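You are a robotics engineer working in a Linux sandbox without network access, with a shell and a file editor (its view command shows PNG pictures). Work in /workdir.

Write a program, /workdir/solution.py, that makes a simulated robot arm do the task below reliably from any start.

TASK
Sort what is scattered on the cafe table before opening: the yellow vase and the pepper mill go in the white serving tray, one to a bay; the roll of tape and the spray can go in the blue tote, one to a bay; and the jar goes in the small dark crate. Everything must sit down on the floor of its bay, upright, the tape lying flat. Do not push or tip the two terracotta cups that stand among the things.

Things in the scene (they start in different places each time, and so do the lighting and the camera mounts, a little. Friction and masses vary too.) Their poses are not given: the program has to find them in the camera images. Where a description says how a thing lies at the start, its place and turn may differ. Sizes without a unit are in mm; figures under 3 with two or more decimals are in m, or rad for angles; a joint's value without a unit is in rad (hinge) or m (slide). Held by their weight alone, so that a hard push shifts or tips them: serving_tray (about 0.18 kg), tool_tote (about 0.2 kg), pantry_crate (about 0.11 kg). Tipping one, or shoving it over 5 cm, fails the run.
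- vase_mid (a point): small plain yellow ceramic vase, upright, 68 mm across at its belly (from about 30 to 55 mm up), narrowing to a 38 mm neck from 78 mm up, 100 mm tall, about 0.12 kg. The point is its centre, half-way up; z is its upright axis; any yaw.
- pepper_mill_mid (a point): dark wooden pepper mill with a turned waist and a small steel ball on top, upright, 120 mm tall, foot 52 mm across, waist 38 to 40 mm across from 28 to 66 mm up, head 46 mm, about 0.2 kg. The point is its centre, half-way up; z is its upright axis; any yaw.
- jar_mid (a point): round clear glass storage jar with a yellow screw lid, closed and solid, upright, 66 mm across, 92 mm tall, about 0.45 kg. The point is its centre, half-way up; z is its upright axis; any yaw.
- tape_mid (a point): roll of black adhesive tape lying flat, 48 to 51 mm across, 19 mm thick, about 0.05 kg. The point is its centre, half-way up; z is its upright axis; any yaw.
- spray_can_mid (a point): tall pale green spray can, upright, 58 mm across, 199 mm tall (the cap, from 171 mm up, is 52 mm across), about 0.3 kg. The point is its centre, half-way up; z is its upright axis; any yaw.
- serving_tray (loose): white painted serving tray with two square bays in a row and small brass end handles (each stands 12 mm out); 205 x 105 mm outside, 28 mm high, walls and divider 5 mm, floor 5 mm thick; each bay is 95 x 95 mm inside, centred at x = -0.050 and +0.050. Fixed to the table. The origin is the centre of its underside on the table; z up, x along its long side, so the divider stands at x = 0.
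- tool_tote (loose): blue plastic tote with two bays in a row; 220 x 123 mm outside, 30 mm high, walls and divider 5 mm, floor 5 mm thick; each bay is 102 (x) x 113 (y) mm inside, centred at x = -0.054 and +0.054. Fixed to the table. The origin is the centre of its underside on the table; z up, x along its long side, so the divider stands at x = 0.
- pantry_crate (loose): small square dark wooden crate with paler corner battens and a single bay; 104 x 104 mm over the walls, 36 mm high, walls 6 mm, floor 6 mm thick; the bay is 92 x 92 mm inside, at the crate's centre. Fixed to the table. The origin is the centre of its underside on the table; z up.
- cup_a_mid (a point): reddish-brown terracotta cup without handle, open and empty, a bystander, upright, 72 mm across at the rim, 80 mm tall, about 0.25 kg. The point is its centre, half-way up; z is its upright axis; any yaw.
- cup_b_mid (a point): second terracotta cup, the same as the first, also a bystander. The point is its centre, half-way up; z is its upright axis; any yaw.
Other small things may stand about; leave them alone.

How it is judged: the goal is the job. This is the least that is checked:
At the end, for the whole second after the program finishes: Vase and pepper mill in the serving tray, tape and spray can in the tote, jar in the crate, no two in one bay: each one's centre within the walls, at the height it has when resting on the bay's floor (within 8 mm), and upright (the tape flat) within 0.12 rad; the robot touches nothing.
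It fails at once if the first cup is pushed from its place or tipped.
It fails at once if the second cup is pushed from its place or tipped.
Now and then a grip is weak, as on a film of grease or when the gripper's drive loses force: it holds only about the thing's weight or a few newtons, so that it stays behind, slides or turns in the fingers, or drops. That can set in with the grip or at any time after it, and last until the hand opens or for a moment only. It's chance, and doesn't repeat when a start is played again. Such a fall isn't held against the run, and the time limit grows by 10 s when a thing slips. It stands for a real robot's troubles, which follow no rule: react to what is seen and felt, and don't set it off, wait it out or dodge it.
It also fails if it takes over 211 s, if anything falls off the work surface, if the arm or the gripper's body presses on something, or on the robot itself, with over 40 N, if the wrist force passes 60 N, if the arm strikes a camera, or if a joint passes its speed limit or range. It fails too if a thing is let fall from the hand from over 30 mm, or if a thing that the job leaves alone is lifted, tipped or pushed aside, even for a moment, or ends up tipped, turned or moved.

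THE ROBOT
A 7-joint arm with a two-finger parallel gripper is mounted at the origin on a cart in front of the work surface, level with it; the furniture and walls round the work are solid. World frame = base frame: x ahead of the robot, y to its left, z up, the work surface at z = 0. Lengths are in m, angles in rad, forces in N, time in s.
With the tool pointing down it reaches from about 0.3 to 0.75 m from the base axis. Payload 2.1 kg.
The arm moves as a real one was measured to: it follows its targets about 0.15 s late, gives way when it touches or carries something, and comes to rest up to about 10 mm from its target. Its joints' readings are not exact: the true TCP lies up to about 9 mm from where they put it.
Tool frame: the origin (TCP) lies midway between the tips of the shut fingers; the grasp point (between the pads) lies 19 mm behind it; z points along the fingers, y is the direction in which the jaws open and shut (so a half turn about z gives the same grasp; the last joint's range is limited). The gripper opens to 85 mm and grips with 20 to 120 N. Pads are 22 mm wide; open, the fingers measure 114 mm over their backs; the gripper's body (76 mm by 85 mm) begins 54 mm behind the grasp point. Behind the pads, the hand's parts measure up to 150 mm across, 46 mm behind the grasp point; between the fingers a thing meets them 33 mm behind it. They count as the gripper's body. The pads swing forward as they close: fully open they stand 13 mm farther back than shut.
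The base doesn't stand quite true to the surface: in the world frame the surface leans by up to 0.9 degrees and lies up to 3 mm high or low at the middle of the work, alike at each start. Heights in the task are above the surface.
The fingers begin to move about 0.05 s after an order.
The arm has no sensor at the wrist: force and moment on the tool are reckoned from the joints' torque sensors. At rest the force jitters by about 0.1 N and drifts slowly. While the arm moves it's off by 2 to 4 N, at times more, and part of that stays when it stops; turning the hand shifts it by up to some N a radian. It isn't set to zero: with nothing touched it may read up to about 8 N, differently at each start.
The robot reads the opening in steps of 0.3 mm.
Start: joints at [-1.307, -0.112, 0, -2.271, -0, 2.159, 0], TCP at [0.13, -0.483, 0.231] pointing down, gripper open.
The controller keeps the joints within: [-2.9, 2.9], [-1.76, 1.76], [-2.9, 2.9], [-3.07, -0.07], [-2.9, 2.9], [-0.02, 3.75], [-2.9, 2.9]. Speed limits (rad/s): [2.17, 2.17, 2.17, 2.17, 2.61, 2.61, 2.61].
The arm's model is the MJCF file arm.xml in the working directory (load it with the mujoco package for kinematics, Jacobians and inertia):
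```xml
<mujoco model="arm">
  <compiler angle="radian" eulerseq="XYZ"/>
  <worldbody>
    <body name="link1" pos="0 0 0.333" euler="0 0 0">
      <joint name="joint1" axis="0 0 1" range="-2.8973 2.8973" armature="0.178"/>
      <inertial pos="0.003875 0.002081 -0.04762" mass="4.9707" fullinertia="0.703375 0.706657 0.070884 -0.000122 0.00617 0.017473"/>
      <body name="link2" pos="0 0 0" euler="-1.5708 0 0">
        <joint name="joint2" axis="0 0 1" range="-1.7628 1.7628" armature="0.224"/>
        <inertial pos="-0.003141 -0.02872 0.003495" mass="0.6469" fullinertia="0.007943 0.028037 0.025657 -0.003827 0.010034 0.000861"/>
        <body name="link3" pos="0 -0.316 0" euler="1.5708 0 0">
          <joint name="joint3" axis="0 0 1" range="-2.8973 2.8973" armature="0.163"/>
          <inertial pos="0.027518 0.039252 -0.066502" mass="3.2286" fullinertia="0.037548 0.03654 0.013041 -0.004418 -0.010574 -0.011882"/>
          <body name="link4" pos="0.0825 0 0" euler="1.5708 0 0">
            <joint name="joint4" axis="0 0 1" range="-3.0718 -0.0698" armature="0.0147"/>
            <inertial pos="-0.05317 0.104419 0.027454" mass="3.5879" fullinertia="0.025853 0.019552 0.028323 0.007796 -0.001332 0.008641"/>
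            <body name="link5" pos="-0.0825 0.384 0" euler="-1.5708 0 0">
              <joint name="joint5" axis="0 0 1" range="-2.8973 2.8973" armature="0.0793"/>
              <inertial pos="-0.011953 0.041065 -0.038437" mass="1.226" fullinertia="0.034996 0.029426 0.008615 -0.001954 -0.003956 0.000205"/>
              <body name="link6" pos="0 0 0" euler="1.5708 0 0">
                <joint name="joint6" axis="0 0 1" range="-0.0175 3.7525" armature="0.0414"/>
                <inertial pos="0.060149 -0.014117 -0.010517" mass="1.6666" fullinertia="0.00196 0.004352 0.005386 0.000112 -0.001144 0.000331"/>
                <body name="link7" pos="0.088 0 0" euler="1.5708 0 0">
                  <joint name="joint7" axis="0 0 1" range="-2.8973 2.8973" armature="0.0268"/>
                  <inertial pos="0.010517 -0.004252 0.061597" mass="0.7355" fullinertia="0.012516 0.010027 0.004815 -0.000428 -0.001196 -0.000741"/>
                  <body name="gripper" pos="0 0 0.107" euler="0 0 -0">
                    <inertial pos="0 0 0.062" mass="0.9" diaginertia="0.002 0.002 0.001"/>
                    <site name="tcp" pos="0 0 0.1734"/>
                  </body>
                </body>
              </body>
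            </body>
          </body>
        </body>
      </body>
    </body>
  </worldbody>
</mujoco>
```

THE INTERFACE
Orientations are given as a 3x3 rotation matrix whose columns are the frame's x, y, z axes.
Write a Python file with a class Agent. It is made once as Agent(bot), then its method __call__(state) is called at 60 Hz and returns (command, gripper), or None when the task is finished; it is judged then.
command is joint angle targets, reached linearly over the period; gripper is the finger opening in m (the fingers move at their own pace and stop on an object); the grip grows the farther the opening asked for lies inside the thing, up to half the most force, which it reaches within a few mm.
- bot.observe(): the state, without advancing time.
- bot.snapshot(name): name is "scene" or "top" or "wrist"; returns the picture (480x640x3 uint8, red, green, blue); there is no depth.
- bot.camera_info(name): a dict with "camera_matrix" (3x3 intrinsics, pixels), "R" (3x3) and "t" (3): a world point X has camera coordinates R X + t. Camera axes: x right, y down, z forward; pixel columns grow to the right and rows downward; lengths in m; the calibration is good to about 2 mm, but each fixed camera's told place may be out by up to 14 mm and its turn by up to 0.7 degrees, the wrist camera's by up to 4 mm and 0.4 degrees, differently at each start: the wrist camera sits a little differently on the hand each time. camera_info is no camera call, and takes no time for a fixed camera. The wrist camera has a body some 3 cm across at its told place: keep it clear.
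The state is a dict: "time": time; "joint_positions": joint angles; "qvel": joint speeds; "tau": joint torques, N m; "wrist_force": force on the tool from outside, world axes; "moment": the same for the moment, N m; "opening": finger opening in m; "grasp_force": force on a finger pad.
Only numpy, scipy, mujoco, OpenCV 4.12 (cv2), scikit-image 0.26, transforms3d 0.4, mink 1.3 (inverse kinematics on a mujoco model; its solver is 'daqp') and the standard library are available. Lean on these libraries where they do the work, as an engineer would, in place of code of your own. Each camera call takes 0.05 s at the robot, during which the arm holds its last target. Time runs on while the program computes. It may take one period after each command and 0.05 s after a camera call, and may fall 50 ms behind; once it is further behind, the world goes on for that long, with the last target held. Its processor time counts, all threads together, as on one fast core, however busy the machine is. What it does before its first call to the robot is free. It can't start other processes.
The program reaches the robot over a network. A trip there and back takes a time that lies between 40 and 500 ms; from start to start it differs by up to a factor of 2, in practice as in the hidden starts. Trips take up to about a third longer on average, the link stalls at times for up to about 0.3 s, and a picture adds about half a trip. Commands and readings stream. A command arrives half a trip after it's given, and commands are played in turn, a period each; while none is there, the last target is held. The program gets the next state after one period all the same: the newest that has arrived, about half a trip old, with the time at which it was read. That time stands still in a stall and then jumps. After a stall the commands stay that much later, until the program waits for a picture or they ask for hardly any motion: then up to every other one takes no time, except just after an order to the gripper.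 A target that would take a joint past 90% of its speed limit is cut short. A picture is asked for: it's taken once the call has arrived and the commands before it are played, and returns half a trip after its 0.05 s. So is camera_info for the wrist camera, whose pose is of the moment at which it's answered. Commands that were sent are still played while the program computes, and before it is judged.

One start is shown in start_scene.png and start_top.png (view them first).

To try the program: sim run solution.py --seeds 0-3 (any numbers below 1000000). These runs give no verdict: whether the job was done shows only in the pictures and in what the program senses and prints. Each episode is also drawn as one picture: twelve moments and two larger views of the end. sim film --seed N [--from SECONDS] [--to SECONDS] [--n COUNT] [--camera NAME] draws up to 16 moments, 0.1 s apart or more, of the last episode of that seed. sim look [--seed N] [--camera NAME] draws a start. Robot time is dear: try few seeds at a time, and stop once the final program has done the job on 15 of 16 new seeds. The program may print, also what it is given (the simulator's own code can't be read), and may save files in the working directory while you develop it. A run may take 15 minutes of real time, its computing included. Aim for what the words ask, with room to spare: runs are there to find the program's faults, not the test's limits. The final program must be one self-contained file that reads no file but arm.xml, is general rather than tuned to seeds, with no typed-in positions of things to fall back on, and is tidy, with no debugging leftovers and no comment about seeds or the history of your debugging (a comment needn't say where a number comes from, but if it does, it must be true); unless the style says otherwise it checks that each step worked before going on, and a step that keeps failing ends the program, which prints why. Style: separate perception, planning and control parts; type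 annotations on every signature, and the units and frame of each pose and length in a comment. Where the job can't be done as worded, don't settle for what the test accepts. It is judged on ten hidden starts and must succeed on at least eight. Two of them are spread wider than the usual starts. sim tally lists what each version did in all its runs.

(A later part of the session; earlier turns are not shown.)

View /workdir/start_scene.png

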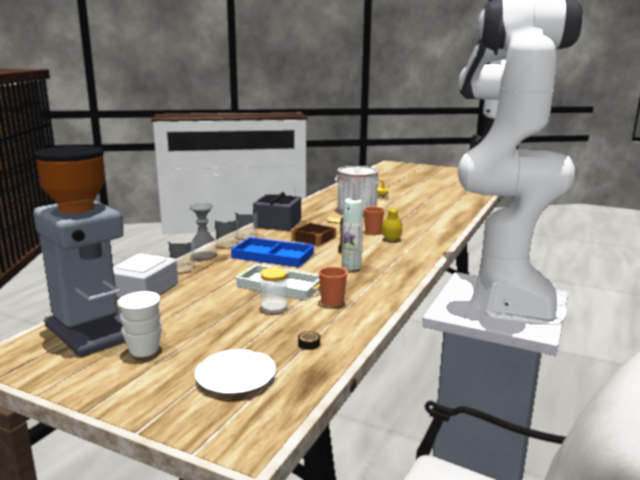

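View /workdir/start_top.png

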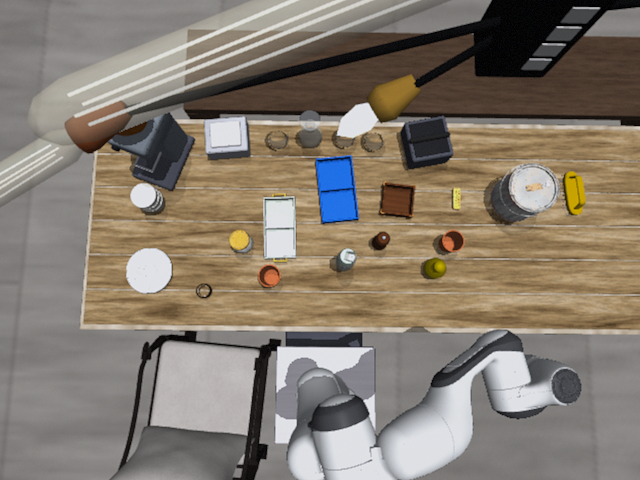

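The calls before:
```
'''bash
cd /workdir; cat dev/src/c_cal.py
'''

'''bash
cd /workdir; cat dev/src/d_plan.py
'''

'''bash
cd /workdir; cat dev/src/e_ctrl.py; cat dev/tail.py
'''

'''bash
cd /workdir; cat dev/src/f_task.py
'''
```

```text

def calibrate(arm: Arm, things: Sequence[Thing], views: Sequence[View], reaches: Sequence[int]) -> None:
    """Bundle adjustment: refine the arm's calibration and the things' poses together."""
    count = len(arm.calibration)
    bases = [freedoms(thing) for thing in things]
    cuts = np.cumsum([count] + [basis.shape[1] for basis in bases])
    for reach in reaches:
        seen = [[(i, edges) for i, thing in enumerate(things)
                 if len((edges := find_outline(thing, view, reach, things)).points)] for view in views]

        def poses(step: Array) -> list[Array]:
            return [nudged(thing, basis @ part) for thing, basis, part in zip(things, bases, np.split(step, cuts)[1:])]

        def residuals(step: Array) -> Array:
            calibration, placed, misses = arm.calibration + step[:count], poses(step), []
            for view, matches in zip(views, seen):
                camera = arm.camera_pose(view.joints, calibration)
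                misses += [edges.misses(view.project(transform(placed[i], edges.points), camera))
                           for i, edges in matches]
            return np.concatenate(misses)

        prior = np.tile([0.0, 0.1], (cuts[-1], 1))
        prior[:count] = np.column_stack([-arm.calibration, arm.CALIBRATION_SIGMA])
        step = robust_step(residuals, prior, reach / 3)
        for thing, pose in zip(things, poses(step)):
            thing.pose = pose
        arm.calibration = arm.calibration + step[:count]
        for view in views:
            view.pose = arm.camera_pose(view.joints)


def hand_mask(images: Sequence[Array]) -> Array:
    """Pixels that the open hand covers: those that stay dark in every picture, and all below them."""
    brightest = cv2.blur(np.max([image.max(axis=2) for image in images], axis=0), (3, 3))
    dark = (brightest < 0.55 * np.median(brightest[:len(brightest) // 2])).astype(np.uint8)
    dark[:len(dark) // 2] = 0
    dark = cv2.dilate(cv2.morphologyEx(dark, cv2.MORPH_OPEN, np.ones((5, 5), np.uint8)), np.ones((19, 25), np.uint8))
    return np.maximum.accumulate(dark, axis=0) > 0


def recognise(arm: Arm, views: Sequence[View], min_agreement: float) -> tuple[list[Thing], list[str]]:
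    """Calibrate `arm` on the survey; return the things found and the names of those not found."""
    landmarks: list[Thing] = []
    for kind in (TOTE, CRATE, CUP, VASE, JAR):
        landmarks += [thing for _, thing in candidates(kind, views, landmarks, 5)[:1]]
    calibrate(arm, landmarks, views, (16, 10, 6, 4))
    things: list[Thing] = []
    missing = []
    for kind in (*CONTAINERS, CUP, CUP, VASE, JAR, MILL, CAN, TAPE):
        found = candidates(kind, views, things, 2)
        if found and found[0][0] >= min_agreement:
            things.append(found[0][1])
        else:
            missing.append(kind.name)
    calibrate(arm, things, views, (4, 3))
    return things, missing


def find_clutter(views: Sequence[View], things: Sequence[Thing]) -> Array:
    """Tops (n, 3; m, table) of the grid cells on which something unknown stands, by space carving."""
    heights = np.arange(0.005, 0.14, 0.015)
    voxels = np.concatenate([np.column_stack([CELLS, np.full(len(CELLS), z)]) for z in heights])
    empty, solid = np.zeros((2, len(voxels)), bool)
    for view in views:
        strange = cv2.medianBlur((view.maps["not wood"] > 0.5).astype(np.uint8), 9)
        known = np.zeros_like(strange)
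        for thing in things:
            for part in thing.kind.parts:
                pixels = view.project(transform(thing.pose, part.points))
                cv2.fillConvexPoly(known, pixels[hull_of(pixels)].astype(np.int32), 1)
        known = cv2.dilate(known, np.ones((27, 27), np.uint8))
        pixels = view.project(voxels)
        shown = np.flatnonzero(view.shows(pixels))
        u, v = pixels[shown].astype(int).T
        empty[shown] |= (strange[v, u] == 0) & (known[v, u] == 0)
        solid[shown] |= (strange[v, u] > 0) & (known[v, u] == 0)
    layers = np.cumprod((solid & ~empty).reshape(len(heights), -1), axis=0).sum(axis=0)
    taken = ndimage.binary_opening((layers > 0).reshape(GRID_SHAPE), np.ones((2, 2))).ravel()
    return np.column_stack([CELLS[taken], heights[layers[taken] - 1] + 0.01])


def rest_height(place: Array, things: Sequence[Thing]) -> float:
    """Height (m, table) of what is underfoot at `place` (m, table): a container's floor or the table."""
    for box in things:
        if box.kind.bays and np.all(np.abs(box.pose[:2, :2].T @ (place[:2] - box.pose[:2, 3])) < box.kind.half_size):
            return box.kind.floor
    return 0.0


def plausible(thing: Thing, others: Sequence[Thing]) -> bool:
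    """Whether a thing rests on the table or a container and keeps out of the other round things."""
    lowest = min(transform(thing.pose, part.points)[:, 2].min() for part in thing.kind.parts)
    spine = transform(thing.pose, np.outer(np.linspace(0.15, 0.85, 5), (0.0, 0.0, thing.kind.height)))
    on_walls = any(rest_height(point, others) > 0.0 for point in spine)
    return -0.008 < lowest < (0.042 if on_walls else 0.008) and all(
        np.linalg.norm((spine - other.centre)[:, :2], axis=1).min() > 0.7 * (thing.kind.radius + other.kind.radius)
        for other in others if not other.kind.bays)


def find_fallen(kind: Kind, views: Sequence[View], others: Sequence[Thing]) -> tuple[float, Thing | None]:
    """The best match for a thing that may be standing, leaning or lying anywhere, with its agreement."""
    guesses = []
    for colour, height in kind.cues:
        for place, _ in spot(kind, views, colour, height):
            guesses.append(Thing(kind, make_pose((*place, rest_height(place, others)))))
        for place, angle in spot(kind, views, colour, kind.radius + 0.005):
            turns = np.arange(8) * np.pi / 4 if kind in (JAR, TAPE) else (0.0, np.pi)
            for turn, tilt in itertools.product(turns, (np.pi / 2, np.pi / 4)):
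                pose = make_pose((0.0, 0.0, 0.0), (0.0, 0.0, angle + turn)) @ make_pose((0.0, 0.0, 0.0), (0.0, tilt, 0.0))
                pose[:2, 3] = place - height * pose[:2, 2]
                pose[2, 3] = kind.radius * np.sin(tilt) + rest_height(place, others)
                guesses.append(Thing(kind, pose))
    guesses = [guess for guess in guesses if plausible(guess, others)]
    for guess in guesses:
        fit(guess, views, (16, 9), others)
    scored = []
    for guess in sorted(guesses, key=lambda guess: -agreement(guess, views, others, 4))[:8]:
        if guess.upright:
            guess.pose[2, 3] = rest_height(guess.centre, others)
            fit(guess, views, (5, 3), others)
            scored.append((agreement(guess, views, others) + 0.05, Thing(kind, guess.pose)))
        fit(guess, views, (12, 8, 5, 4, 3), others, np.eye(6))
        if kind is TAPE and guess.pose[2, 2] < 0.0:  # either face may be called its top
            guess.pose = nudged(guess, np.array([0.0, 0.0, 0.0, *(np.pi * guess.pose[:3, 0])]))
        if not guess.upright or guess.pose[2, 3] > 0.02:  # fallen, or perched on a container's walls
            scored.append((agreement(guess, views, others), guess))
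    return max(((score, thing) for score, thing in scored
                if plausible(thing, others) and sum(view.shows(view.project(thing.centre[None]))[0] for view in views) > 1),
               key=lambda pair: pair[0], default=(0.0, None))


def find_held(expected: Thing, tool: Array, view: View) -> tuple[float, Thing]:
    """Fit a thing in the hand at tool pose `tool`, where it may have slid down or turned between the pads."""
    basis = np.zeros((6, 3))
    basis[:3, 0], basis[:3, 1], basis[3:, 2] = tool[:3, 0], tool[:3, 2], tool[:3, 1]
    grasp_point = transform(tool, np.array([0.0, 0.0, -0.019]))
    scored = []
    for slide, turn in ((0.0, 0.0), (0.012, 0.0), (0.025, 0.0), (0.005, 0.25), (0.005, -0.25)):
        swing = make_pose(grasp_point - (0.0, 0.0, slide), turn * tool[:3, 1]) @ make_pose(-grasp_point)
        guess = Thing(expected.kind, swing @ expected.pose)
        fit(guess, [view], (14, 9, 6, 4), basis=basis)
        scored.append((agreement(guess, [view], tolerance=3) - (0.06 if scored else 0.0), guess))
    return max(scored, key=lambda pair: pair[0])
```

```text

# ======================================================================================
# Planning: clearances, the choice of grips and bays, routes and trajectories
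# ======================================================================================

RATE = 60.0  # commands per second
FULL_OPENING = 0.085
FINGER_ROOM = 0.024  # m by which the jaws are opened wider than the thing
GOOD_CLEARANCE = 0.009  # m between the hand's boxes and anything else that counts as ample
LEAST_CLEARANCE = -0.005  # m; the boxes are roomier than the hand
TRAVEL_HEIGHT = 0.235  # m, table: TCP height at which the empty hand clears the tallest thing
REACH = (0.335, 0.76)  # m from the base axis within which routes stay
YAW_RANGE = 2.6  # rad by which the last joint may turn either way
FALLEN_PITCHES = (0.0, 0.3, 0.6, 0.8, 1.0)  # rad by which the hand may lean to grip a fallen thing
JOINT_SPEED = np.array([1.3, 1.3, 1.3, 1.3, 1.6, 1.6, 1.9])  # rad/s


def bearing(place: Array) -> Array:
    """Heading (rad) from the base axis to places (m, table) or stances."""
    return np.arctan2(place[..., 1], place[..., 0])


def elbow_up(stance: Array) -> Array:
    """Joints (rad) from which to solve for a stance."""
    return np.array([bearing(stance), 0.2, 0.0, -2.1, 0.0, 2.3, bearing(stance) - stance[3]])


def reachable(arm: Arm, stance: Array) -> bool:
    """Whether the arm can take the stance with its elbow up and bent, and its wrist off the base and the table."""
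    joints = arm.solve(stance_pose(stance), elbow_up(stance))
    if joints is None:
        return False
    wrist = arm.data.body("link6").xpos  # m, base frame
    flange = backed_off(stance, 0.23)
    return bool(abs(joints[2]) < 0.7 and joints[3] < -0.6 and joints[5] > 0.6
                and np.hypot(*wrist[:2]) > 0.17 and wrist[2] > 0.15 and np.hypot(*flange[:2]) > 0.24)


def open_for(kind: Kind) -> float:
    """Finger opening (m) with which to approach and leave a thing."""
    return min(FULL_OPENING, kind.grip_width + FINGER_ROOM)


def hand_boxes(opening: float) -> Array:
    """Boxes (n, 2, 3) that hold the hand: low and high corners (m, tool)."""
    half = opening / 2
    boxes = [((-0.011, -half - 0.015, -0.045), (0.011, half + 0.015, 0.0)),  # pads
             ((-0.020, -half - 0.025, -0.060), (0.020, half + 0.025, -0.038)),  # finger links
             ((-0.020, -0.075, -0.120), (0.020, 0.075, -0.055)),  # knuckles
             ((-0.038, -0.043, -0.175), (0.038, 0.043, -0.073)),  # body
             ((-0.090, -0.014, -0.165), (-0.038, 0.026, -0.122)),  # camera
             ((-0.048, -0.048, -0.230), (0.048, 0.048, -0.170)),  # flange
             ((0.025, 0.025, -0.230), (0.072, 0.072, -0.180)),  # the flange's lug
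             ((-0.075, -0.075, -0.340), (0.075, 0.075, -0.220))]  # wrist
    return np.array(boxes)


def box_corners(boxes: Array) -> Array:
    """The corners (8 n, 3) of boxes (n, 2, 3)."""
    return np.concatenate([list(itertools.product(*box.T)) for box in boxes])


def surface_points(thing: Thing) -> Array:
    """Points (m, table) that stand for a thing as an obstacle: its walls' tops or its round sides."""
    kind = thing.kind
    if kind.bays:
        x, y = np.array(kind.half_size) - 0.002
        across = (-x, x) if len(kind.bays) == 1 else (-x, 0.0, x)
        points = [(a, b, kind.height) for a in across for b in np.linspace(-y, y, 15)]
        points += [(a, b, kind.height) for a in np.linspace(-x, x, 25) for b in (-y, y)]
        if kind is TRAY:  # its handles
            points += [(a, b, kind.height) for a in (-x - 0.014, x + 0.014) for b in np.linspace(-0.025, 0.025, 6)]
        return transform(thing.pose, np.array(points))
    levels = np.linspace(0.0, 1000 * kind.height, int(kind.height / 0.02) + 2)
    return transform(thing.pose, turned("", *((z, 2000 * kind.radius) for z in levels)).points[::2])


def clearance(stance: Array, opening: float, obstacles: Array) -> float:
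    """Least distance (m) from the hand at a stance, or anywhere behind it, to obstacle points (m, table)."""
    pose = stance_pose(stance)
    boxes = hand_boxes(opening)
    lowest = transform(pose, box_corners(boxes[1:]))[:, 2].min()
    boxes[:, 0, 2] = -1.0
    points = transform(np.linalg.inv(pose), obstacles)[:, None]
    gaps = np.maximum(boxes[:, 0] - points, points - boxes[:, 1])
    distances = np.linalg.norm(np.maximum(gaps, 0.0), axis=2) + np.minimum(gaps.max(axis=2), 0.0)
    return float(distances.min(initial=lowest))


@dataclass
class Job:
    """How one thing is to be moved."""
    thing: Thing
    pick: Array  # stance at which it is gripped
    place: Array  # stance at which it is let go
    clearance: float  # m, the least at either stance
    route: list[Array] = field(default_factory=list)  # stances from above the pick to above the place

    @property
    def held(self) -> Array:
        """The thing's pose in the tool frame once it is gripped, as long as it has not been moved."""
        return np.linalg.inv(stance_pose(self.pick)) @ self.thing.pose


def bay_centres(box: Thing) -> list[Array]:
    """Centres (m, table) of the floors of a container's bays, the farthest from the robot first."""
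    centres = [transform(box.pose, np.array([x, 0.0, box.kind.floor])) for x in box.kind.bays]
    return sorted(centres, key=lambda centre: -np.linalg.norm(centre))


def in_bay(thing: Thing, box: Thing, centre: Array) -> bool:
    """Whether a thing stands upright on the floor of the bay at `centre` (m, table)."""
    half_bay = np.array(box.kind.half_size) / (len(box.kind.bays), 1) - 0.004
    offset = box.pose[:2, :2].T @ (thing.centre - centre)[:2]
    return bool(thing.upright and abs(thing.pose[2, 3] - centre[2]) < 0.008
                and np.all(np.abs(offset) < half_bay - thing.kind.radius + 0.008))


def yaws_at(place: Array) -> Array:
    """The hand headings (rad) that are tried at `place` (m, table)."""
    return bearing(place) + np.linspace(-YAW_RANGE, YAW_RANGE, 41)


def backed_off(stance: Array, distance: float) -> Array:
    """The stance `distance` (m) farther back along the fingers."""
    return stance - distance * np.array([*stance_pose(stance)[:3, 2], 0.0, 0.0])


def way_up(stance: Array) -> list[Array]:
    """Stances that take the open hand straight up from a thing to travel height, untilting it once it is clear."""
    top = np.array([*stance[:2], max(TRAVEL_HEIGHT, stance[2] + 0.09), stance[3], 0.0])
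    return [at_height(stance, stance[2] + 0.07), top] if abs(stance[4]) > 0.1 else [top]


def grips(thing: Thing, slant: float = 0.0) -> list[Array]:
    """Stances at which a thing can be gripped; an upright one with the hand pitched by `slant` (rad).

    A fallen thing is gripped near its top by a hand that leans the same way but less, and is
    righted by tilting the hand over to the other side.
    """
    kind, axis = thing.kind, thing.pose[:3, 2]
    level = min(kind.grip_height + 0.019, kind.height - 0.010)  # m up its axis, where the pads cross it
    crossing = thing.pose[:3, 3] + level * axis
    if thing.upright:
        return [backed_off(np.array([*crossing, yaw, slant]), kind.grip_height - level + 0.008 * abs(slant))
                for yaw in yaws_at(crossing)]
    tilt, lean = np.arccos(axis[2]), np.arctan2(axis[1], axis[0])
    stances = []
    for half_turns, pitch in itertools.product(range(-2, 3), np.unique(np.minimum(tilt, FALLEN_PITCHES))):
        stance = np.array([*crossing, lean + half_turns * np.pi, (-1) ** half_turns * pitch])
        if abs(stance[3] - bearing(stance)) < np.pi:
            stances.append(backed_off(stance, -0.014 if tilt - pitch > 0.2 else kind.grip_height - level))
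    return stances


def standing_stance(held: Array, target: Array, yaw: float) -> Array:
    """The stance at heading `yaw` that stands a thing, at pose `held` in the tool frame, on `target` (m, table)."""
    stance = np.array([0.0, 0.0, 0.0, yaw, np.arctan2(-held[0, 2], -held[2, 2])])
    stance[:3] = target - transform(stance_pose(stance), held[:3, 3])
    return stance


def laying_stance(held: Array, kind: Kind, middle: Array, yaw: float) -> Array:
    """The stance at heading `yaw` that lays a thing, at pose `held` in the tool frame, across `middle` (m, table)."""
    pitch = standing_stance(held, middle, yaw)[4]
    stance = np.array([0.0, 0.0, 0.0, yaw, pitch - np.copysign(np.pi / 2, pitch)])
    centre = Thing(kind, stance_pose(stance) @ held).centre
    stance[:3] = middle + (0.0, 0.0, kind.radius) - centre
    return stance


def free_patch(obstacles: Array, length: float) -> Array | None:
    """The roomiest place (m, table) at easy reach for a thing `length` (m) long to lie square to the arm."""
    distance = np.linalg.norm(CELLS, axis=1)
    places = CELLS[(distance > 0.40) & (distance < 0.54) & (np.abs(bearing(CELLS)) < 0.8)]
    across = places[:, ::-1] * (-1.0, 1.0) / np.linalg.norm(places, axis=1, keepdims=True)
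    line = places + np.linspace(-0.5, 0.5, 7)[:, None, None] * length * across
    room = KDTree(obstacles[:, :2]).query(line)[0].min(axis=0)
    return np.array([*places[room.argmax()], 0.0]) if room.max() > 0.055 else None


def feasible(arm: Arm, job: Job) -> bool:
    """Whether the arm can go through the whole job, from the approach to the retreat."""
    stances = [*way_up(job.pick)[::-1], job.pick, at_height(job.pick, job.route[0][2]), *job.route,
               job.place, *way_up(job.place)]
    if not all(reachable(arm, stance) for stance in stances):
        return False
    try:
        trajectory(arm, arm.solve(stance_pose(stances[0]), elbow_up(stances[0])), stances, 0.5)
    except StepFailed:
        return False
    return True


def plan_job(arm: Arm, thing: Thing, picks: Iterable[Array], placings: Callable[[Array], Iterable[Array]],
             obstacles: Array, yaw_now: float) -> Job | None:
    """The best feasible job: clear of `obstacles` first, with little turning and tilting second.

    `placings` gives the stances to let go at, from the thing's pose in the tool frame.
    """
    def rated(stances: Iterable[Array]) -> list[tuple[Array, float]]:
        options = []
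        for stance in stances:
            near = obstacles[np.linalg.norm(obstacles[:, :2] - stance[:2], axis=1) < 0.15 + 0.3 * abs(stance[4])]
            room = min(clearance(passed, open_for(thing.kind), near)
                       for passed in (stance, np.mean(way_up(stance), axis=0)))
            if room > LEAST_CLEARANCE and all(reachable(arm, at_height(stance, stance[2] + up)) for up in (0.0, 0.06)):
                options.append((stance, room))
        return options

    places: list[tuple[Array, float]] = []
    jobs = []
    for pick, room in rated(picks):
        if not (places and thing.upright):  # an upright thing sits the same in every grip
            places = rated(placings(np.linalg.inv(stance_pose(pick)) @ thing.pose))
        for place, space in places:
            turning = abs(pick[3] - yaw_now) + abs(place[3] - pick[3]) + 2 * abs(place[3] - bearing(place))
            rating = (sum(min(gap, 0.03) + 3 * min(gap, 0.015) for gap in (room, space))
                      - 0.004 * turning - 0.06 * max(abs(pick[4]), abs(place[4])))
            jobs.append((rating, Job(thing, pick, place, min(room, space))))
    tries: Counter[bytes] = Counter()  # by pick, so that one bad pick does not use up all the tries
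    for _, job in sorted(jobs, key=lambda pair: -pair[0]):
        tries[job.pick.tobytes()] += 1
        if tries[job.pick.tobytes()] <= 3 and len(tries) <= 10:
            for extra_height in (0.0, 0.07):
                job.route = carry_route(job, obstacles, extra_height)
                if feasible(arm, job):
                    return job
    return None


def plan_standing(arm: Arm, thing: Thing, target: Array, obstacles: Array, yaw_now: float) -> Job | None:
    """A job that stands `thing` on `target` (m, table)."""
    def placings(held: Array) -> list[Array]:
        return [standing_stance(held, target, yaw) for yaw in yaws_at(target)]

    job = plan_job(arm, thing, grips(thing), placings, obstacles, yaw_now)
    if job is None and thing.upright:  # a slanted hand reaches nearer to the base
        job = plan_job(arm, thing, grips(thing, slant=0.3), placings, obstacles, yaw_now)
    return job


def plan_detour(arm: Arm, thing: Thing, obstacles: Array, yaw_now: float) -> Job | None:
    """A job that takes an awkwardly fallen thing to free table: to stand there or, failing that, to lie handily."""
    patch = free_patch(obstacles, 0.0)
    job = None if patch is None else plan_standing(arm, thing, patch, obstacles, yaw_now)
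    patch = free_patch(obstacles, thing.kind.height + 0.08)
    if job or patch is None:
        return job

    def placings(held: Array) -> list[Array]:
        return [laying_stance(held, thing.kind, patch, bearing(patch) + side * np.pi / 2) for side in (-1, 1)]

    return plan_job(arm, thing, grips(thing), placings, obstacles, yaw_now)


def cell_of(place: Array) -> Array:
    """Grid indices (..., 2) of places (m, table)."""
    return np.clip(np.round((place[..., :2] - WORK_AREA[0]) / CELL).astype(int), 0, np.array(GRID_SHAPE) - 1)


def carry_route(job: Job, obstacles: Array, extra_height: float = 0.0) -> list[Array]:
    """Stances of a level route from above the pick to above the place, round the tall things.

    It runs as low as it can without a long detour, and at least `extra_height` (m) above what its ends need.
    """
    tops = np.zeros(GRID_SHAPE, np.float32)
    np.maximum.at(tops, tuple(cell_of(obstacles).T), obstacles[:, 2])
    tilted = stance_pose(np.array([0.0, 0.0, 0.0, 0.0, job.place[4]]))
    corners = transform(tilted, box_corners(hand_boxes(job.thing.kind.grip_width)[:-1]))
    tiers = {(round(float(np.hypot(x, y)) / CELL) + 1, round(z, 2) - 0.015) for x, y, z in corners}
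    cargo = surface_points(Thing(job.thing.kind, tilted @ job.held))
    underside = cargo[:, 2].min() - 0.025
    tiers.add((round((np.linalg.norm(cargo[:, :2], axis=1).max() + 0.018) / CELL), underside))
    needed = np.full(GRID_SHAPE, CRATE.height - underside)
    for radius, above_tcp in tiers:
        disc = (np.hypot(*np.indices((2 * radius + 1,) * 2) - radius) <= radius).astype(np.uint8)
        needed = np.maximum(needed, cv2.dilate(tops, disc) - above_tcp)
    distance = np.linalg.norm(CELLS, axis=1).reshape(GRID_SHAPE)
    outside = (distance < REACH[0]) | (distance > REACH[1])
    ends = [tuple(cell_of(stance)) for stance in (job.pick, job.place)]
    direct = np.linalg.norm(job.place[:2] - job.pick[:2])
    height = max(needed[ends[0]], needed[ends[1]], job.pick[2] + 0.03) + extra_height
    while True:
        blocked = needed > height + 1e-6
        room = ndimage.distance_transform_edt(~blocked) if blocked.any() else np.full(GRID_SHAPE, np.inf)
        cost = 1.0 + 4.0 * np.exp(-room / 2.5) + 20.0 * outside + 1e4 * blocked
        cells, total = route_through_array(cost, *ends)
        if total * CELL < 2.0 * direct + 0.5 or not blocked.any():
            break
        height += 0.02
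    bends = cv2.approxPolyDP(np.array(cells, np.float32), 0.8, False)[1:-1, 0]
    path = np.array([job.pick[:2], *(WORK_AREA[0] + CELL * bends), job.place[:2]])
    lengths = np.cumsum([0.0, *np.linalg.norm(np.diff(path, axis=0), axis=1) + 1e-6])
    turns = [stance[3] - bearing(stance) for stance in (job.pick, job.place)]
    yaws = bearing(path) + np.interp(lengths, (0.0, lengths[-1]), turns)
    return [np.array([*place, height, yaw, job.place[4]]) for place, yaw in zip(path, yaws)]


def trajectory(arm: Arm, joints: Array, stances: Sequence[Array], speed: float) -> Array:
    """Joints (rad), one row per period, along straight lines through `stances` at up to `speed` (m/s).

    `joints` belong to the first stance. Starts, stops and corners are rounded off.
    """
    times, rows = [0.0], [joints]
    for start, end in itertools.pairwise(stances):
        distance, turn = np.linalg.norm((end - start)[:3]), np.abs(end - start)[3:].max()
        count = int(max(distance / 0.02, turn / 0.1)) + 1
        line = np.linspace(start, end, count + 1)
        line[:, 3] += bearing(line) - np.linspace(bearing(start), bearing(end), count + 1)  # last joint turns evenly
        for stance in line[1:]:
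            solved = arm.solve(stance_pose(stance), rows[-1])
            if solved is None:
                raise StepFailed(f"the arm cannot reach {np.round(stance, 2)}")
            tilting = abs(end[4] - start[4]) / count / 0.7
            times.append(times[-1] + max(distance / count / speed, tilting, *np.abs(solved - rows[-1]) / JOINT_SPEED))
            rows.append(solved)
    window = np.hanning(int(RATE * min(0.25 + speed, 0.6)))
    ticks = np.arange(1 - len(window), int(RATE * times[-1]) + len(window) + 1) / RATE
    return np.column_stack([np.convolve(np.interp(ticks, times, column), window / window.sum(), "valid")
                            for column in np.transpose(rows)])
```

```text

# ======================================================================================
# Control: following trajectories, feeling for contact, gripping
# ======================================================================================

ALL_AXES = np.ones(6)
NOT_DOWN = np.array([1.0, 1.0, 0.0, 1.0, 1.0, 1.0])
NO_AXES = np.zeros(6)
FIRM_GRIP = 35.0  # N on a pad


class Feedforward:
    """The lead (rad) that a joint target needs for the compliant arm to overcome friction and load.

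    The arm is modelled as springs at the joints and the flange; the friction was fitted to logged moves.
    """

    JOINT_STIFFNESS = np.diag([40.0, 30.0, 50.0, 25.0, 35.0, 25.0, 10.0])  # N m/rad
    FLANGE_STIFFNESS = np.diag([400.0] * 3 + [15.0] * 3)  # N/m and N m/rad
    FLANGE = 0.1734  # m behind the TCP
    DRY_FRICTION = np.array([0.8, 1.1, 0.7, 0.5, 0.6, 0.8, 0.33])  # N m
    VISCOUS_FRICTION = np.array([4.0, 3.3, 3.0, 2.4, 2.0, 1.4, 1.0])  # N m s/rad
    SAG = np.array([0.0, -0.72, 0.0, 0.5, 0.0, 0.1, 0.0])  # N m

    def __init__(self, arm: Arm, joints: Array) -> None:
        self.arm = arm
        self.joints = joints
        self.velocity = np.zeros(7)  # rad/s, smoothed
        self.load = 0.0  # N, smoothed
        self.direction = np.zeros(7)  # -1 to 1: the way each joint last went

    def lead(self, joints: Array, load: float) -> Array:
        """The lead for this period's goal `joints` (rad) with `load` (N) hanging from the hand."""
        step, self.joints = joints - self.joints, joints
        change = 0.4 * (step * RATE - self.velocity)
        self.velocity += change
        self.load += 0.1 * (0.7 * load - self.load)  # friction bears the rest
        self.direction = np.clip(self.direction + step / 0.002, -1.0, 1.0)
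        torque = (self.DRY_FRICTION * self.direction + self.VISCOUS_FRICTION * self.velocity + self.SAG
                  + self.arm.inertia_torque(joints, change * RATE) + self.load * self.arm.jacobian()[2])
        flange = self.arm.jacobian(self.FLANGE)
        return np.linalg.solve(self.JOINT_STIFFNESS + flange.T @ self.FLANGE_STIFFNESS @ flange, torque)


class Controller:
    """Turns moves into commands.

    What error the feedforward leaves is taken out in slow moves by an integrator, the trim.
    """

    TRIM_LIMIT = np.array([0.012] * 3 + [0.04] * 3)  # m and rad, table axes
    SLOW = 0.1  # m/s up to which moves are trimmed

    def __init__(self, arm: Arm, state: State, trip: float) -> None:
        """`trip` is the network's round trip (s)."""
        self.arm = arm
        self.state = state
        self.delay = trip + 0.2  # s from a command to the reading of its effect
        self.joints = np.array(state["joint_positions"])  # rad, the goal without trim or lead
        self.command = self.joints.copy()
        self.feedforward = Feedforward(arm, self.joints)
        self.opening = FULL_OPENING
        self.gripped = 0.0  # m, the opening that was read at the last grip
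        self.load = 0.0  # N, weight of the thing that the hand holds aloft
        self.trim = np.zeros(6)
        self.goals: deque[Array] = deque(maxlen=int(RATE * (self.delay + 0.35)))
        self.pad_forces: deque[float] = deque([0.0], maxlen=4)
        self.forces: deque[Array] = deque([state["wrist_force"]], maxlen=6)

    @property
    def pose(self) -> Array:
        """The measured tool pose."""
        return self.arm.tool_pose(self.state["joint_positions"])

    @property
    def stance(self) -> Array:
        """The stance that the hand is told to take."""
        pose = self.arm.tool_pose(self.joints)
        yaw, rough = np.arctan2(pose[0, 1], -pose[1, 1]), self.joints[0] - self.joints[6]
        yaw += 2 * np.pi * np.round((rough - yaw) / (2 * np.pi))
        return np.array([*pose[:3, 3], yaw, np.arcsin(-pose[2, 0])])

    @property
    def force(self) -> Array:
        """The wrist force (N, table axes) over the last tenth of a second, with its unknown bias."""
        return np.mean(self.forces, axis=0)

    def tick(self, trimmed: Array) -> Steps:
        """Give one command, and integrate the error on the table axes that `trimmed` marks."""
        goal, pose = self.arm.tool_pose(self.joints), self.pose
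        self.goals.append(goal)
        # Lagging somewhere between an old goal and the present one is no error.
        error = np.median([pose_error(goal, pose), pose_error(self.goals[0], pose), np.zeros(6)], axis=0)
        self.trim = np.clip(self.trim + trimmed * error * 0.4 / (self.delay * RATE), -self.TRIM_LIMIT, self.TRIM_LIMIT)
        aim = make_pose((0.0, 0.0, 0.0), self.trim[3:]) @ goal
        aim[:3, 3] = goal[:3, 3] + self.trim[:3]
        solved = self.arm.solve(aim, self.joints)
        joints = self.joints if solved is None else solved
        target = joints + self.feedforward.lead(joints, self.load)
        self.command += np.clip(target - self.command, -1.2 * JOINT_SPEED / RATE, 1.2 * JOINT_SPEED / RATE)
        yield self.command.copy(), self.opening
        self.forces.append(self.state["wrist_force"])
        self.pad_forces.append(self.state["grasp_force"])

    def wait(self, seconds: float) -> Steps:
        """Hold the command."""
        for _ in range(int(RATE * seconds)):
            yield from self.tick(NO_AXES)

    def move(self, stances: Sequence[Array], speed: float, trimmed: Array = ALL_AXES,
             stop: Callable[[], bool] = lambda: False) -> Steps:
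        """Go through `stances` at up to `speed` (m/s). Return True if `stop` cut the move short."""
        rows = trajectory(self.arm, self.joints, [self.stance, *stances], speed)
        for index, self.joints in enumerate(rows):
            if speed > self.SLOW:
                self.trim *= 0.97
            yield from self.tick(NO_AXES if speed > self.SLOW else trimmed)
            if stop():
                braking = index + np.cumsum(np.linspace(1.0, 0.0, int(RATE * min(speed, 0.25)) + 2)[1:])
                for moment in braking:
                    self.joints = np.array([np.interp(moment, np.arange(len(rows)), column) for column in rows.T])
                    yield from self.tick(NO_AXES)
                return True
        return False

    def rest(self) -> Steps:
        """Wait until the arm has stopped."""
        yield from self.wait(self.delay - 0.1)
        for _ in range(int(RATE)):
            if np.abs(self.state["qvel"]).max() < 0.012:
                return
            yield from self.tick(NO_AXES)

    def settle(self, tolerance: float, trimmed: Array = ALL_AXES) -> Steps:
        """Trim until the TCP is within `tolerance` (m) of the goal and the hand is true, for 2 s at most."""
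        for _ in range(int(2 * RATE)):
            error = trimmed * pose_error(self.arm.tool_pose(self.joints), self.pose)
            if (np.linalg.norm(error[:3]) < tolerance and np.linalg.norm(error[3:5]) < 6 * tolerance
                    and np.abs(self.state["qvel"]).max() < 0.04):
                return
            yield from self.tick(trimmed)

    def set_fingers(self, opening: float, speed: float = 0.06) -> Steps:
        """Move the fingers towards `opening` (m) at `speed` (m/s) and wait for the reading."""
        start = min(self.state["opening"], FULL_OPENING)
        for self.opening in np.linspace(start, opening, int(RATE * abs(opening - start) / speed) + 2):
            yield from self.tick(NO_AXES)
        yield from self.wait(self.delay - 0.1)
        for _ in range(int(RATE)):  # readings come late when the link stalls
            if abs(self.state["opening"] - opening) < 0.002 or (opening < start and self.state["grasp_force"] > 2.0):
                break
            yield from self.tick(NO_AXES)
        yield from self.wait(0.1)

    def pressing(self, threshold: float) -> Callable[[], bool]:
        """A test of whether the hand is pushed up by over `threshold` (N) more than it is now."""
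        baseline = self.force[2]
        return lambda: self.force[2] - baseline > threshold

    def grip(self, width: float) -> Steps:
        """Close on a thing `width` (m) wide and check that it is firmly held."""
        yield from self.set_fingers(width - 0.02)
        self.gripped = self.state["opening"]
        if abs(self.gripped - width) > 0.012:
            raise StepFailed(f"the fingers closed to {1000 * self.gripped:.0f} mm")
        if self.weak_grip():
            raise WeakGrip(f"the grip is only {self.state['grasp_force']:.0f} N")

    def weak_grip(self) -> bool:
        """Whether the pads have pressed with less than a firm grip over the last few readings."""
        return max(self.pad_forces) < FIRM_GRIP

    def lost_grip(self) -> bool:
        """Whether the fingers have closed on past the thing that they gripped."""
        return self.state["opening"] < self.gripped - 0.008

    def touch_down(self, stance: Array) -> Steps:
        """Lower the held thing until it is borne; `stance` is where that is expected.

        Return how far (m) above the expected height it came to rest.
        """
        stages = [(height, speed, self.pressing(force), self.pressing(0.7 * force))
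                  for height, speed, force in ((0.010, 0.06, 6.0), (-0.018, 0.02, 3.5))]
        for height, speed, borne, still_borne in stages:
            while (yield from self.move([at_height(stance, stance[2] + height)], speed, NOT_DOWN,
                                        lambda: borne() or self.lost_grip())):
                yield from self.wait(self.delay)
                if self.lost_grip():
                    raise StepFailed("it slipped out as it was lowered")
                if still_borne():
                    self.load = 0.0
                    return self.pose[2, 3] - stance[2]
        yield from self.wait(self.delay)
        self.load = 0.0
        return self.pose[2, 3] - stance[2]

    def release(self, opening: float) -> Steps:
        """Stop pressing on whatever bears the thing, then open the fingers to `opening` (m)."""
        self.load = 0.0
        eased = at_height(self.stance, max(self.stance[2], self.pose[2, 3] - 0.002))
        yield from self.move([eased], 0.05, NO_AXES)
        yield from self.set_fingers(opening)



import pickle as _pk, time as _tm, traceback as _tb
_A=Agent
class Agent(_A):
    def __init__(s,bot):
        s.log=[]; s.pics=[]; s.msgs=[]; super().__init__(bot); print('delay',s.control.delay)
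    def report(s,m):
        s.msgs.append((s.control.state['time'],m)); super().report(m)
    def picture(s):
        r=yield from super().picture(); s.pics.append((s.control.state['time'],*r,s.control.state['opening'],[(t.kind.name,t.pose.copy()) for t in s.things])); return r
    def save(s):
        n=f'dev/data/run_{int(_tm.time()*1000)}.pkl'; print(n,(s.arm.calibration*1e3).round(1).tolist())
        _pk.dump(dict(log=s.log,pics=s.pics,msgs=s.msgs,cal=s.arm.calibration,mount=s.arm.mount,K=s.intrinsics,hidden=s.hidden,clutter=s.clutter),open(n,'wb'))
    def __call__(s,st):
        try: r=super().__call__(st)
        except Exception: print(_tb.format_exc()); r=None
        if r is None: s.save()
        else: s.log.append((dict(st),r,s.control.joints.copy(),s.control.trim.copy()))
        return r
```

```text

# ======================================================================================
# The task
# ======================================================================================

def survey_stances(*rows: tuple[float, float, float, float]) -> list[Array]:
    """Hand-down stances from rows of x, y, z (m, table) and yaw (quarter turns)."""
    return [np.array([x, y, z, quarters * np.pi / 2, 0.0]) for x, y, z, quarters in rows]


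# The wrist camera sweeps the whole work area; the different headings and heights pin down the calibration.
SURVEY = survey_stances((0.41, -0.39, 0.35, -1), (0.42, -0.15, 0.36, -1), (0.42, 0.10, 0.36, -1), (0.42, 0.34, 0.35, -1),
                        (0.48, 0.38, 0.32, 1), (0.58, 0.17, 0.25, 1), (0.58, -0.06, 0.25, 1), (0.52, -0.31, 0.30, 1))
SECOND_SURVEY = survey_stances((0.52, -0.42, 0.32, 0), (0.36, -0.42, 0.36, 0), (0.36, -0.14, 0.36, 0),
                               (0.36, 0.14, 0.36, 0), (0.36, 0.42, 0.36, 0), (0.52, 0.38, 0.32, 0))
LOOKING_HEIGHT = 0.29  # m, table: TCP height for searching and inspecting
LAST_INSPECTION = 197.0  # s; an inspection begun later would overrun the time allowed
MAX_ATTEMPTS = 5  # for each thing
GRAVITY = 9.81  # m/s^2


class Agent:
    """Runs the task as a coroutine that gives one command per call."""

    def __init__(self, bot: Any) -> None:
        self.bot = bot
        self.arm = Arm()
        before = bot.observe()
        info = bot.camera_info("wrist")
        state = bot.observe()
        camera = np.eye(4)
        camera[:3, :3], camera[:3, 3] = info["R"].T, -info["R"].T @ info["t"]
        self.arm.mount = np.linalg.inv(self.arm.tool_pose(state["joint_positions"])) @ camera
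        self.intrinsics = np.array(info["camera_matrix"])
        self.control = Controller(self.arm, state, float(np.clip(state["time"] - before["time"], 0.15, 0.6)))
        self.hidden = np.zeros((480, 640), bool)
        self.things: list[Thing] = []
        self.clutter = np.empty((0, 3))  # m, table
        self.steps = self.run()

    def __call__(self, state: State) -> Command | None:
        self.control.state = state
        return next(self.steps, None)

    def report(self, message: str) -> None:
        """Print a line of progress."""
        print(f"{self.control.state['time']:6.1f} s  {message}")

    # ---- what is where

    def find(self, name: str) -> Thing:
        """The thing of that name."""
        return next(thing for thing in self.things if thing.kind.name == name)

    def others(self, thing: Thing) -> list[Thing]:
        """Everything known but `thing`."""
        return [other for other in self.things if other is not thing]

    def obstacles(self, thing: Thing) -> Array:
        """Points (m, table) of all that must not be touched while `thing` is moved."""
        return np.concatenate([self.clutter, *map(surface_points, self.others(thing))])

    def is_sorted(self, thing: Thing) -> bool:
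        """Whether a thing stands in a bay of its container."""
        box = self.find(thing.kind.home)
        return any(in_bay(thing, box, centre) for centre in bay_centres(box))

    def next_job(self, waiting: Sequence[Thing]) -> tuple[Job, Array | None]:
        """The next job, and the centre (m, table) of the bay that it fills: None for a detour.

        It moves the first waiting thing that has ample clearance, or else the least cramped.
        """
        yaw = self.control.stance[3]
        options: list[tuple[Job, Array | None]] = []
        for thing in waiting:
            taken = np.concatenate([surface_points(other) for other in self.others(thing) if not other.kind.bays])
            for centre in bay_centres(self.find(thing.kind.home)):
                if np.linalg.norm(taken[:, :2] - centre[:2], axis=1).min() < thing.kind.radius + 0.008:
                    continue
                if job := plan_standing(self.arm, thing, centre, self.obstacles(thing), yaw):
                    if job.clearance > GOOD_CLEARANCE:
                        return job, centre
                    options.append((job, centre))
        for thing in waiting:
            if not (options or thing.upright) and (job := plan_detour(self.arm, thing, self.obstacles(thing), yaw)):
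                options.append((job, None))
        if not options:
            raise StepFailed(f"no free way to move the {' or the '.join(thing.kind.name for thing in waiting)}")
        return max(options, key=lambda option: option[0].clearance)

    # ---- looking

    def picture(self) -> Steps:
        """Return a wrist picture and the joint readings (rad) that go with it, once the arm is at rest."""
        yield from self.control.rest()
        image = self.bot.snapshot("wrist")
        return image, np.array(self.bot.observe()["joint_positions"])

    def view(self, image: Array, joints: Array) -> View:
        """A picture with the camera's pose for joint readings (rad)."""
        return View(image, joints, self.intrinsics, self.arm.camera_pose(joints), self.hidden)

    def look(self) -> Steps:
        """Return the view from here."""
        return self.view(*(yield from self.picture()))

    def travel(self, stance: Array) -> Steps:
        """Take the open hand over everything from one stance at or above travel height to another."""
        control = self.control
        middle = (control.stance + stance) / 2
        if np.linalg.norm(middle[:2]) < 0.33:  # swing round the base
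            middle[:2] *= 0.35 / np.linalg.norm(middle[:2])
        yield from control.move([middle, stance], 0.45)

    def views_from(self, stances: Iterable[Array]) -> Steps:
        """Return the views from each of `stances`."""
        views = []
        for stance in stances:
            yield from self.travel(stance)
            views.append((yield from self.look()))
        return views

    def survey(self) -> Steps:
        """Look over the whole table, calibrate, and find everything."""
        pictures = []
        for stances, min_agreement in ((SURVEY, 0.65), (SECOND_SURVEY, 0.5)):
            for stance in stances:
                yield from self.control.move([stance], 0.5)
                pictures.append((yield from self.picture()))
            self.hidden = hand_mask([image for image, _ in pictures])
            views = [self.view(*picture) for picture in pictures]
            self.things, missing = recognise(self.arm, views, min_agreement)
            if not missing:
                self.clutter = find_clutter(views, self.things)
                return
            self.report(f"unsure of the {' and the '.join(missing)}")
        raise StepFailed("not everything could be found")

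    def confirm(self, thing: Thing, views: Sequence[View]) -> bool:
        """Refine a thing's pose in `views`; False, with the pose unchanged, if it is not there."""
        trial = Thing(thing.kind, thing.pose)
        others = self.others(thing)
        fit(trial, views, (16, 8, 4), others)
        score = agreement(trial, views, others, 3)
        self.report(f"DBG confirm {thing.kind.name} {score:.2f} {np.round(1000 * (trial.centre - thing.centre), 1)}")
        if score < MIN_AGREEMENT:
            return False
        thing.pose = trial.pose
        return True

    def follow_shifts(self, things: Iterable[Thing], views: Sequence[View]) -> None:
        """Update the poses of those `things` that `views` clearly show to have been shifted."""
        for thing in things:
            trial = Thing(thing.kind, thing.pose)
            others = self.others(thing)
            fit(trial, views, (24, 14, 8, 4), others)
            if agreement(trial, views, others, 3) > max(0.55, agreement(thing, views, others, 3) + 0.15):
                self.report(f"the {thing.kind.name} has shifted {1000 * np.linalg.norm(trial.centre - thing.centre):.0f} mm")
                thing.pose = trial.pose

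    def search(self, thing: Thing) -> Steps:
        """Find a thing that may have fallen, looking round its last known place first and then all over."""
        angle = bearing(thing.centre)
        distance = np.clip(np.linalg.norm(thing.centre[:2]), 0.36, 0.66)
        nearby = [np.array([*(distance + out) * np.array([np.cos(angle + aside), np.sin(angle + aside)]),
                            LOOKING_HEIGHT, angle, 0.0])
                  for out, aside in ((0.0, 0.0), (0.07, -0.08 / distance), (0.07, 0.08 / distance))]
        for stances in (nearby, SURVEY):
            views = yield from self.views_from(stances)
            self.follow_shifts(self.others(thing), views)
            score, found = find_fallen(thing.kind, views, self.others(thing))
            self.report(f"DBG search {score:.2f} {found and found.centre.round(3)} {found and found.pose[:3, 2].round(2)}")
            if found and score >= MIN_AGREEMENT:
                thing.pose = found.pose
                return
        raise StepFailed(f"lost sight of the {thing.kind.name}")

    def look_in_hand(self, thing: Thing, held: Array) -> Steps:
        """Update the pose of a thing believed to be at pose `held` in the tool frame, and look at it.

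        Return the view, its pose in the tool frame as seen, and whether it has slid or turned.
        """
        view = yield from self.look()
        tool = self.arm.tool_pose(view.joints)
        thing.pose = tool @ held
        if self.control.lost_grip():
            raise StepFailed("it slipped out of the hand")
        if thing.kind is not TAPE:  # the fingers hide too much of the tape's outline
            score, seen = find_held(thing, tool, view)
            slide = np.linalg.norm(seen.pose[:3, 3] - thing.pose[:3, 3])
            turn = np.linalg.norm(seen.pose[:3, 2] - thing.pose[:3, 2])
            self.report(f"DBG held {score:.2f} {1000 * slide:.1f} {turn:.3f}")
            if score >= 0.6 and (slide > 0.008 or turn > 0.1):
                self.report(f"the {thing.kind.name} sits {1000 * slide:.0f} mm and {turn:.2f} rad off in the hand")
                thing.pose = seen.pose
                return view, np.linalg.inv(tool) @ seen.pose, True
        return view, held, False

    # ---- handling

    def pick(self, job: Job, just_found: bool) -> Steps:
        """Check the thing's place from above, unless it was `just_found`, then reach down and grip it."""
        control, thing = self.control, job.thing
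        yield from self.travel(way_up(job.pick)[-1])
        if thing.upright and not just_found:
            before = thing.centre
            if not self.confirm(thing, [(yield from self.look())]):
                raise StepFailed("it is not where it was seen")
            job.pick[:3] += thing.centre - before
        control.opening = open_for(thing.kind)
        top = surface_points(thing)[:, 2].max()
        if abs(job.pick[4]) > 0.1:
            yield from control.move(way_up(job.pick)[:1], 0.25)
            yield from control.rest()
        blocked = control.pressing(9.0)
        for height, speed, tolerance in ((top + 0.012, 0.25, 0.003), (job.pick[2], 0.07, 0.002)):
            if (yield from control.move([at_height(job.pick, min(height, control.stance[2]))], speed, stop=blocked)):
                raise StepFailed("the hand met something on its way down")
            yield from control.settle(tolerance)
        self.report(f"DBG at pick {np.round(1000 * pose_error(stance_pose(job.pick), control.pose), 1)}")
        yield from control.grip(thing.kind.grip_width)

    def carry(self, job: Job, fussy: bool) -> Steps:
        """Lift the gripped thing and take it to above its bay; return its pose in the tool frame.

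        If the grip weakens over bare table, the thing is stood down there to be gripped afresh;
        if `fussy`, so is a thing that is seen to have slid in a grip that feels firm.
        """
        control, thing = self.control, job.thing
        stood, origin, held = thing.upright, thing.pose[:3, 3], job.held
        obstacles = self.obstacles(thing)

        def bare_below() -> bool:
            place = (stance_pose(control.stance) @ held)[:3, 3]
            gap = np.linalg.norm(obstacles[:, :2] - place[:2], axis=1).min() - thing.kind.radius
            return gap > 0.045 and rest_height(place, self.things) == 0.0

        def failing() -> bool:
            return control.lost_grip() or (stood and control.weak_grip() and bare_below())

        control.load = thing.kind.mass * GRAVITY
        faltered = yield from control.move([at_height(job.pick, job.route[0][2])], 0.15,
                                           stop=control.weak_grip if stood else control.lost_grip)
        _, seen, slid = yield from self.look_in_hand(thing, held)
        if stood and (faltered or control.weak_grip() or (slid and fussy)):
            yield from self.set_down(thing, seen, origin)
            raise WeakGrip("the grip weakened as it was lifted, so it was put back")
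        if (yield from control.move(job.route, 0.2, stop=failing)):
            thing.pose = stance_pose(control.stance) @ seen
            if control.lost_grip():
                raise StepFailed("it was dropped on the way")
            yield from self.set_down(thing, seen, thing.pose[:3, 3] * (1.0, 1.0, 0.0))
            raise WeakGrip("the grip weakened on the way, so it was put down")
        return seen

    def set_down(self, thing: Thing, held: Array, target: Array) -> Steps:
        """Stand a thing, at pose `held` in the tool frame, on `target` (m, table) just below, by touch.

        Return how far (m) above the target it was stopped.
        """
        control = self.control
        stance = standing_stance(held, target, control.stance[3])
        above = at_height(stance, max(control.stance[2], stance[2] + 0.015))
        yield from control.move([above, at_height(stance, min(above[2], stance[2] + 0.06))], 0.12)
        yield from control.settle(0.003)
        thing.pose = make_pose(target)
        gap = yield from control.touch_down(stance)
        self.report(f"DBG touch {1000 * gap:.1f} {np.round(1000 * pose_error(stance_pose(stance), control.pose), 1)}")
        return gap

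    def place(self, thing: Thing, held: Array, bay: Array) -> Steps:
        """Set a thing, at pose `held` in the tool frame, in the bay at `bay` (m, table) and check that it stands."""
        control = self.control
        box = self.find(thing.kind.home)
        for _ in range(2):
            view, held, _ = yield from self.look_in_hand(thing, held)
            self.follow_shifts([box], [view])
            target = min(bay_centres(box), key=lambda centre: np.linalg.norm(centre - bay))
            if (yield from self.set_down(thing, held, target)) < 0.010:
                break
            self.report(f"the {thing.kind.name} was stopped above the floor")
            _, held, _ = yield from self.look_in_hand(thing, held)
            if thing.pose[2, 3] - target[2] < 0.010:  # it has slid down in the hand and does stand
                break
            control.load = thing.kind.mass * GRAVITY
            yield from control.move([at_height(control.stance, control.pose[2, 3] + 0.02)], 0.1)
        else:
            yield from self.set_down(thing, held, target)
        thing.pose = make_pose(target)
        yield from self.let_go(thing)
        if not (self.confirm(thing, [(yield from self.look())]) and self.is_sorted(thing)):
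            raise StepFailed("it does not stand in its bay")

    def park(self, job: Job, held: Array) -> Steps:
        """End a detour: set the thing, at pose `held` in the tool frame, on the table and see how it settles."""
        control = self.control
        yield from control.move([at_height(job.place, min(control.stance[2], job.place[2] + 0.04))], 0.15)
        yield from control.rest()
        yield from control.touch_down(job.place)
        job.thing.pose = control.pose @ held
        yield from self.let_go(job.thing)
        yield from self.search(job.thing)

    def let_go(self, thing: Thing) -> Steps:
        """Open the hand and take it up to travel height."""
        control = self.control
        if control.opening < open_for(thing.kind):
            yield from control.release(open_for(thing.kind))
        if control.stance[2] < TRAVEL_HEIGHT - 0.005 or abs(control.stance[4]) > 0.1:
            yield from control.move(way_up(control.stance), 0.25)
        control.opening = FULL_OPENING
        yield from control.wait(0.1)

    def sort(self, attempts: Counter[Kind]) -> Steps:
        """Move the things one by one until all stand in their bays, counting the `attempts`."""
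        control, just_found = self.control, None
        while waiting := [thing for kind in TO_SORT if not self.is_sorted(thing := self.find(kind.name))]:
            job, bay = self.next_job(waiting)
            thing, kind = job.thing, job.thing.kind
            if attempts[kind] == MAX_ATTEMPTS:
                raise StepFailed(f"the {kind.name} is not in its bay after {MAX_ATTEMPTS} attempts")
            attempts[kind] += 1
            self.report(f"DBG job {kind.name} {job.pick.round(3)} {job.place.round(3)} {job.clearance:.3f} {job.route[0][2]:.3f}")
            try:
                yield from self.pick(job, thing is just_found)
                just_found = None
                held = yield from self.carry(job, fussy=attempts[kind] < 3)
                if bay is None:
                    yield from self.park(job, held)
                    self.report(f"the {kind.name} has been moved to a handier place")
                else:
                    yield from self.place(thing, held, bay)
                    self.report(f"the {kind.name} stands in the {kind.home}")
            except StepFailed as failure:
                just_found = None
                self.report(f"trouble with the {kind.name}: {failure}")
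                if control.load and not control.lost_grip():  # never let go in mid-air
                    yield from control.touch_down(at_height(control.stance, job.place[2]))
                yield from self.let_go(thing)
                if not isinstance(failure, WeakGrip):
                    yield from self.search(thing)
                    just_found = thing

    def inspect(self) -> Steps:
        """Look over the containers; return whether every thing still stands in its bay."""
        places = sorted((self.find(kind.name).centre for kind in CONTAINERS), key=lambda centre: centre[1])
        if self.control.stance[1] > places[1][1]:
            places.reverse()
        views = yield from self.views_from(
            np.array([*place[:2] * min(1.0, 0.70 / np.linalg.norm(place[:2])), LOOKING_HEIGHT, bearing(place), 0.0])
            for place in places)
        self.follow_shifts([thing for thing in self.things if not thing.kind.home], views)
        things = [self.find(kind.name) for kind in TO_SORT]
        for thing in things:
            if not self.confirm(thing, views):
                self.report(f"the {thing.kind.name} is no longer where it was put")
                yield from self.search(thing)
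        return all(map(self.is_sorted, things))

    def run(self) -> Steps:
        """The whole task."""
        attempts: Counter[Kind] = Counter()
        try:
            yield from self.survey()
            yield from self.sort(attempts)
            while self.control.state["time"] < LAST_INSPECTION and not (yield from self.inspect()):
                yield from self.sort(attempts)
            self.report("done: all five things stand in their bays")
        except StepFailed as failure:
            self.report(f"giving up: {failure}")
        yield from self.control.rest()
```

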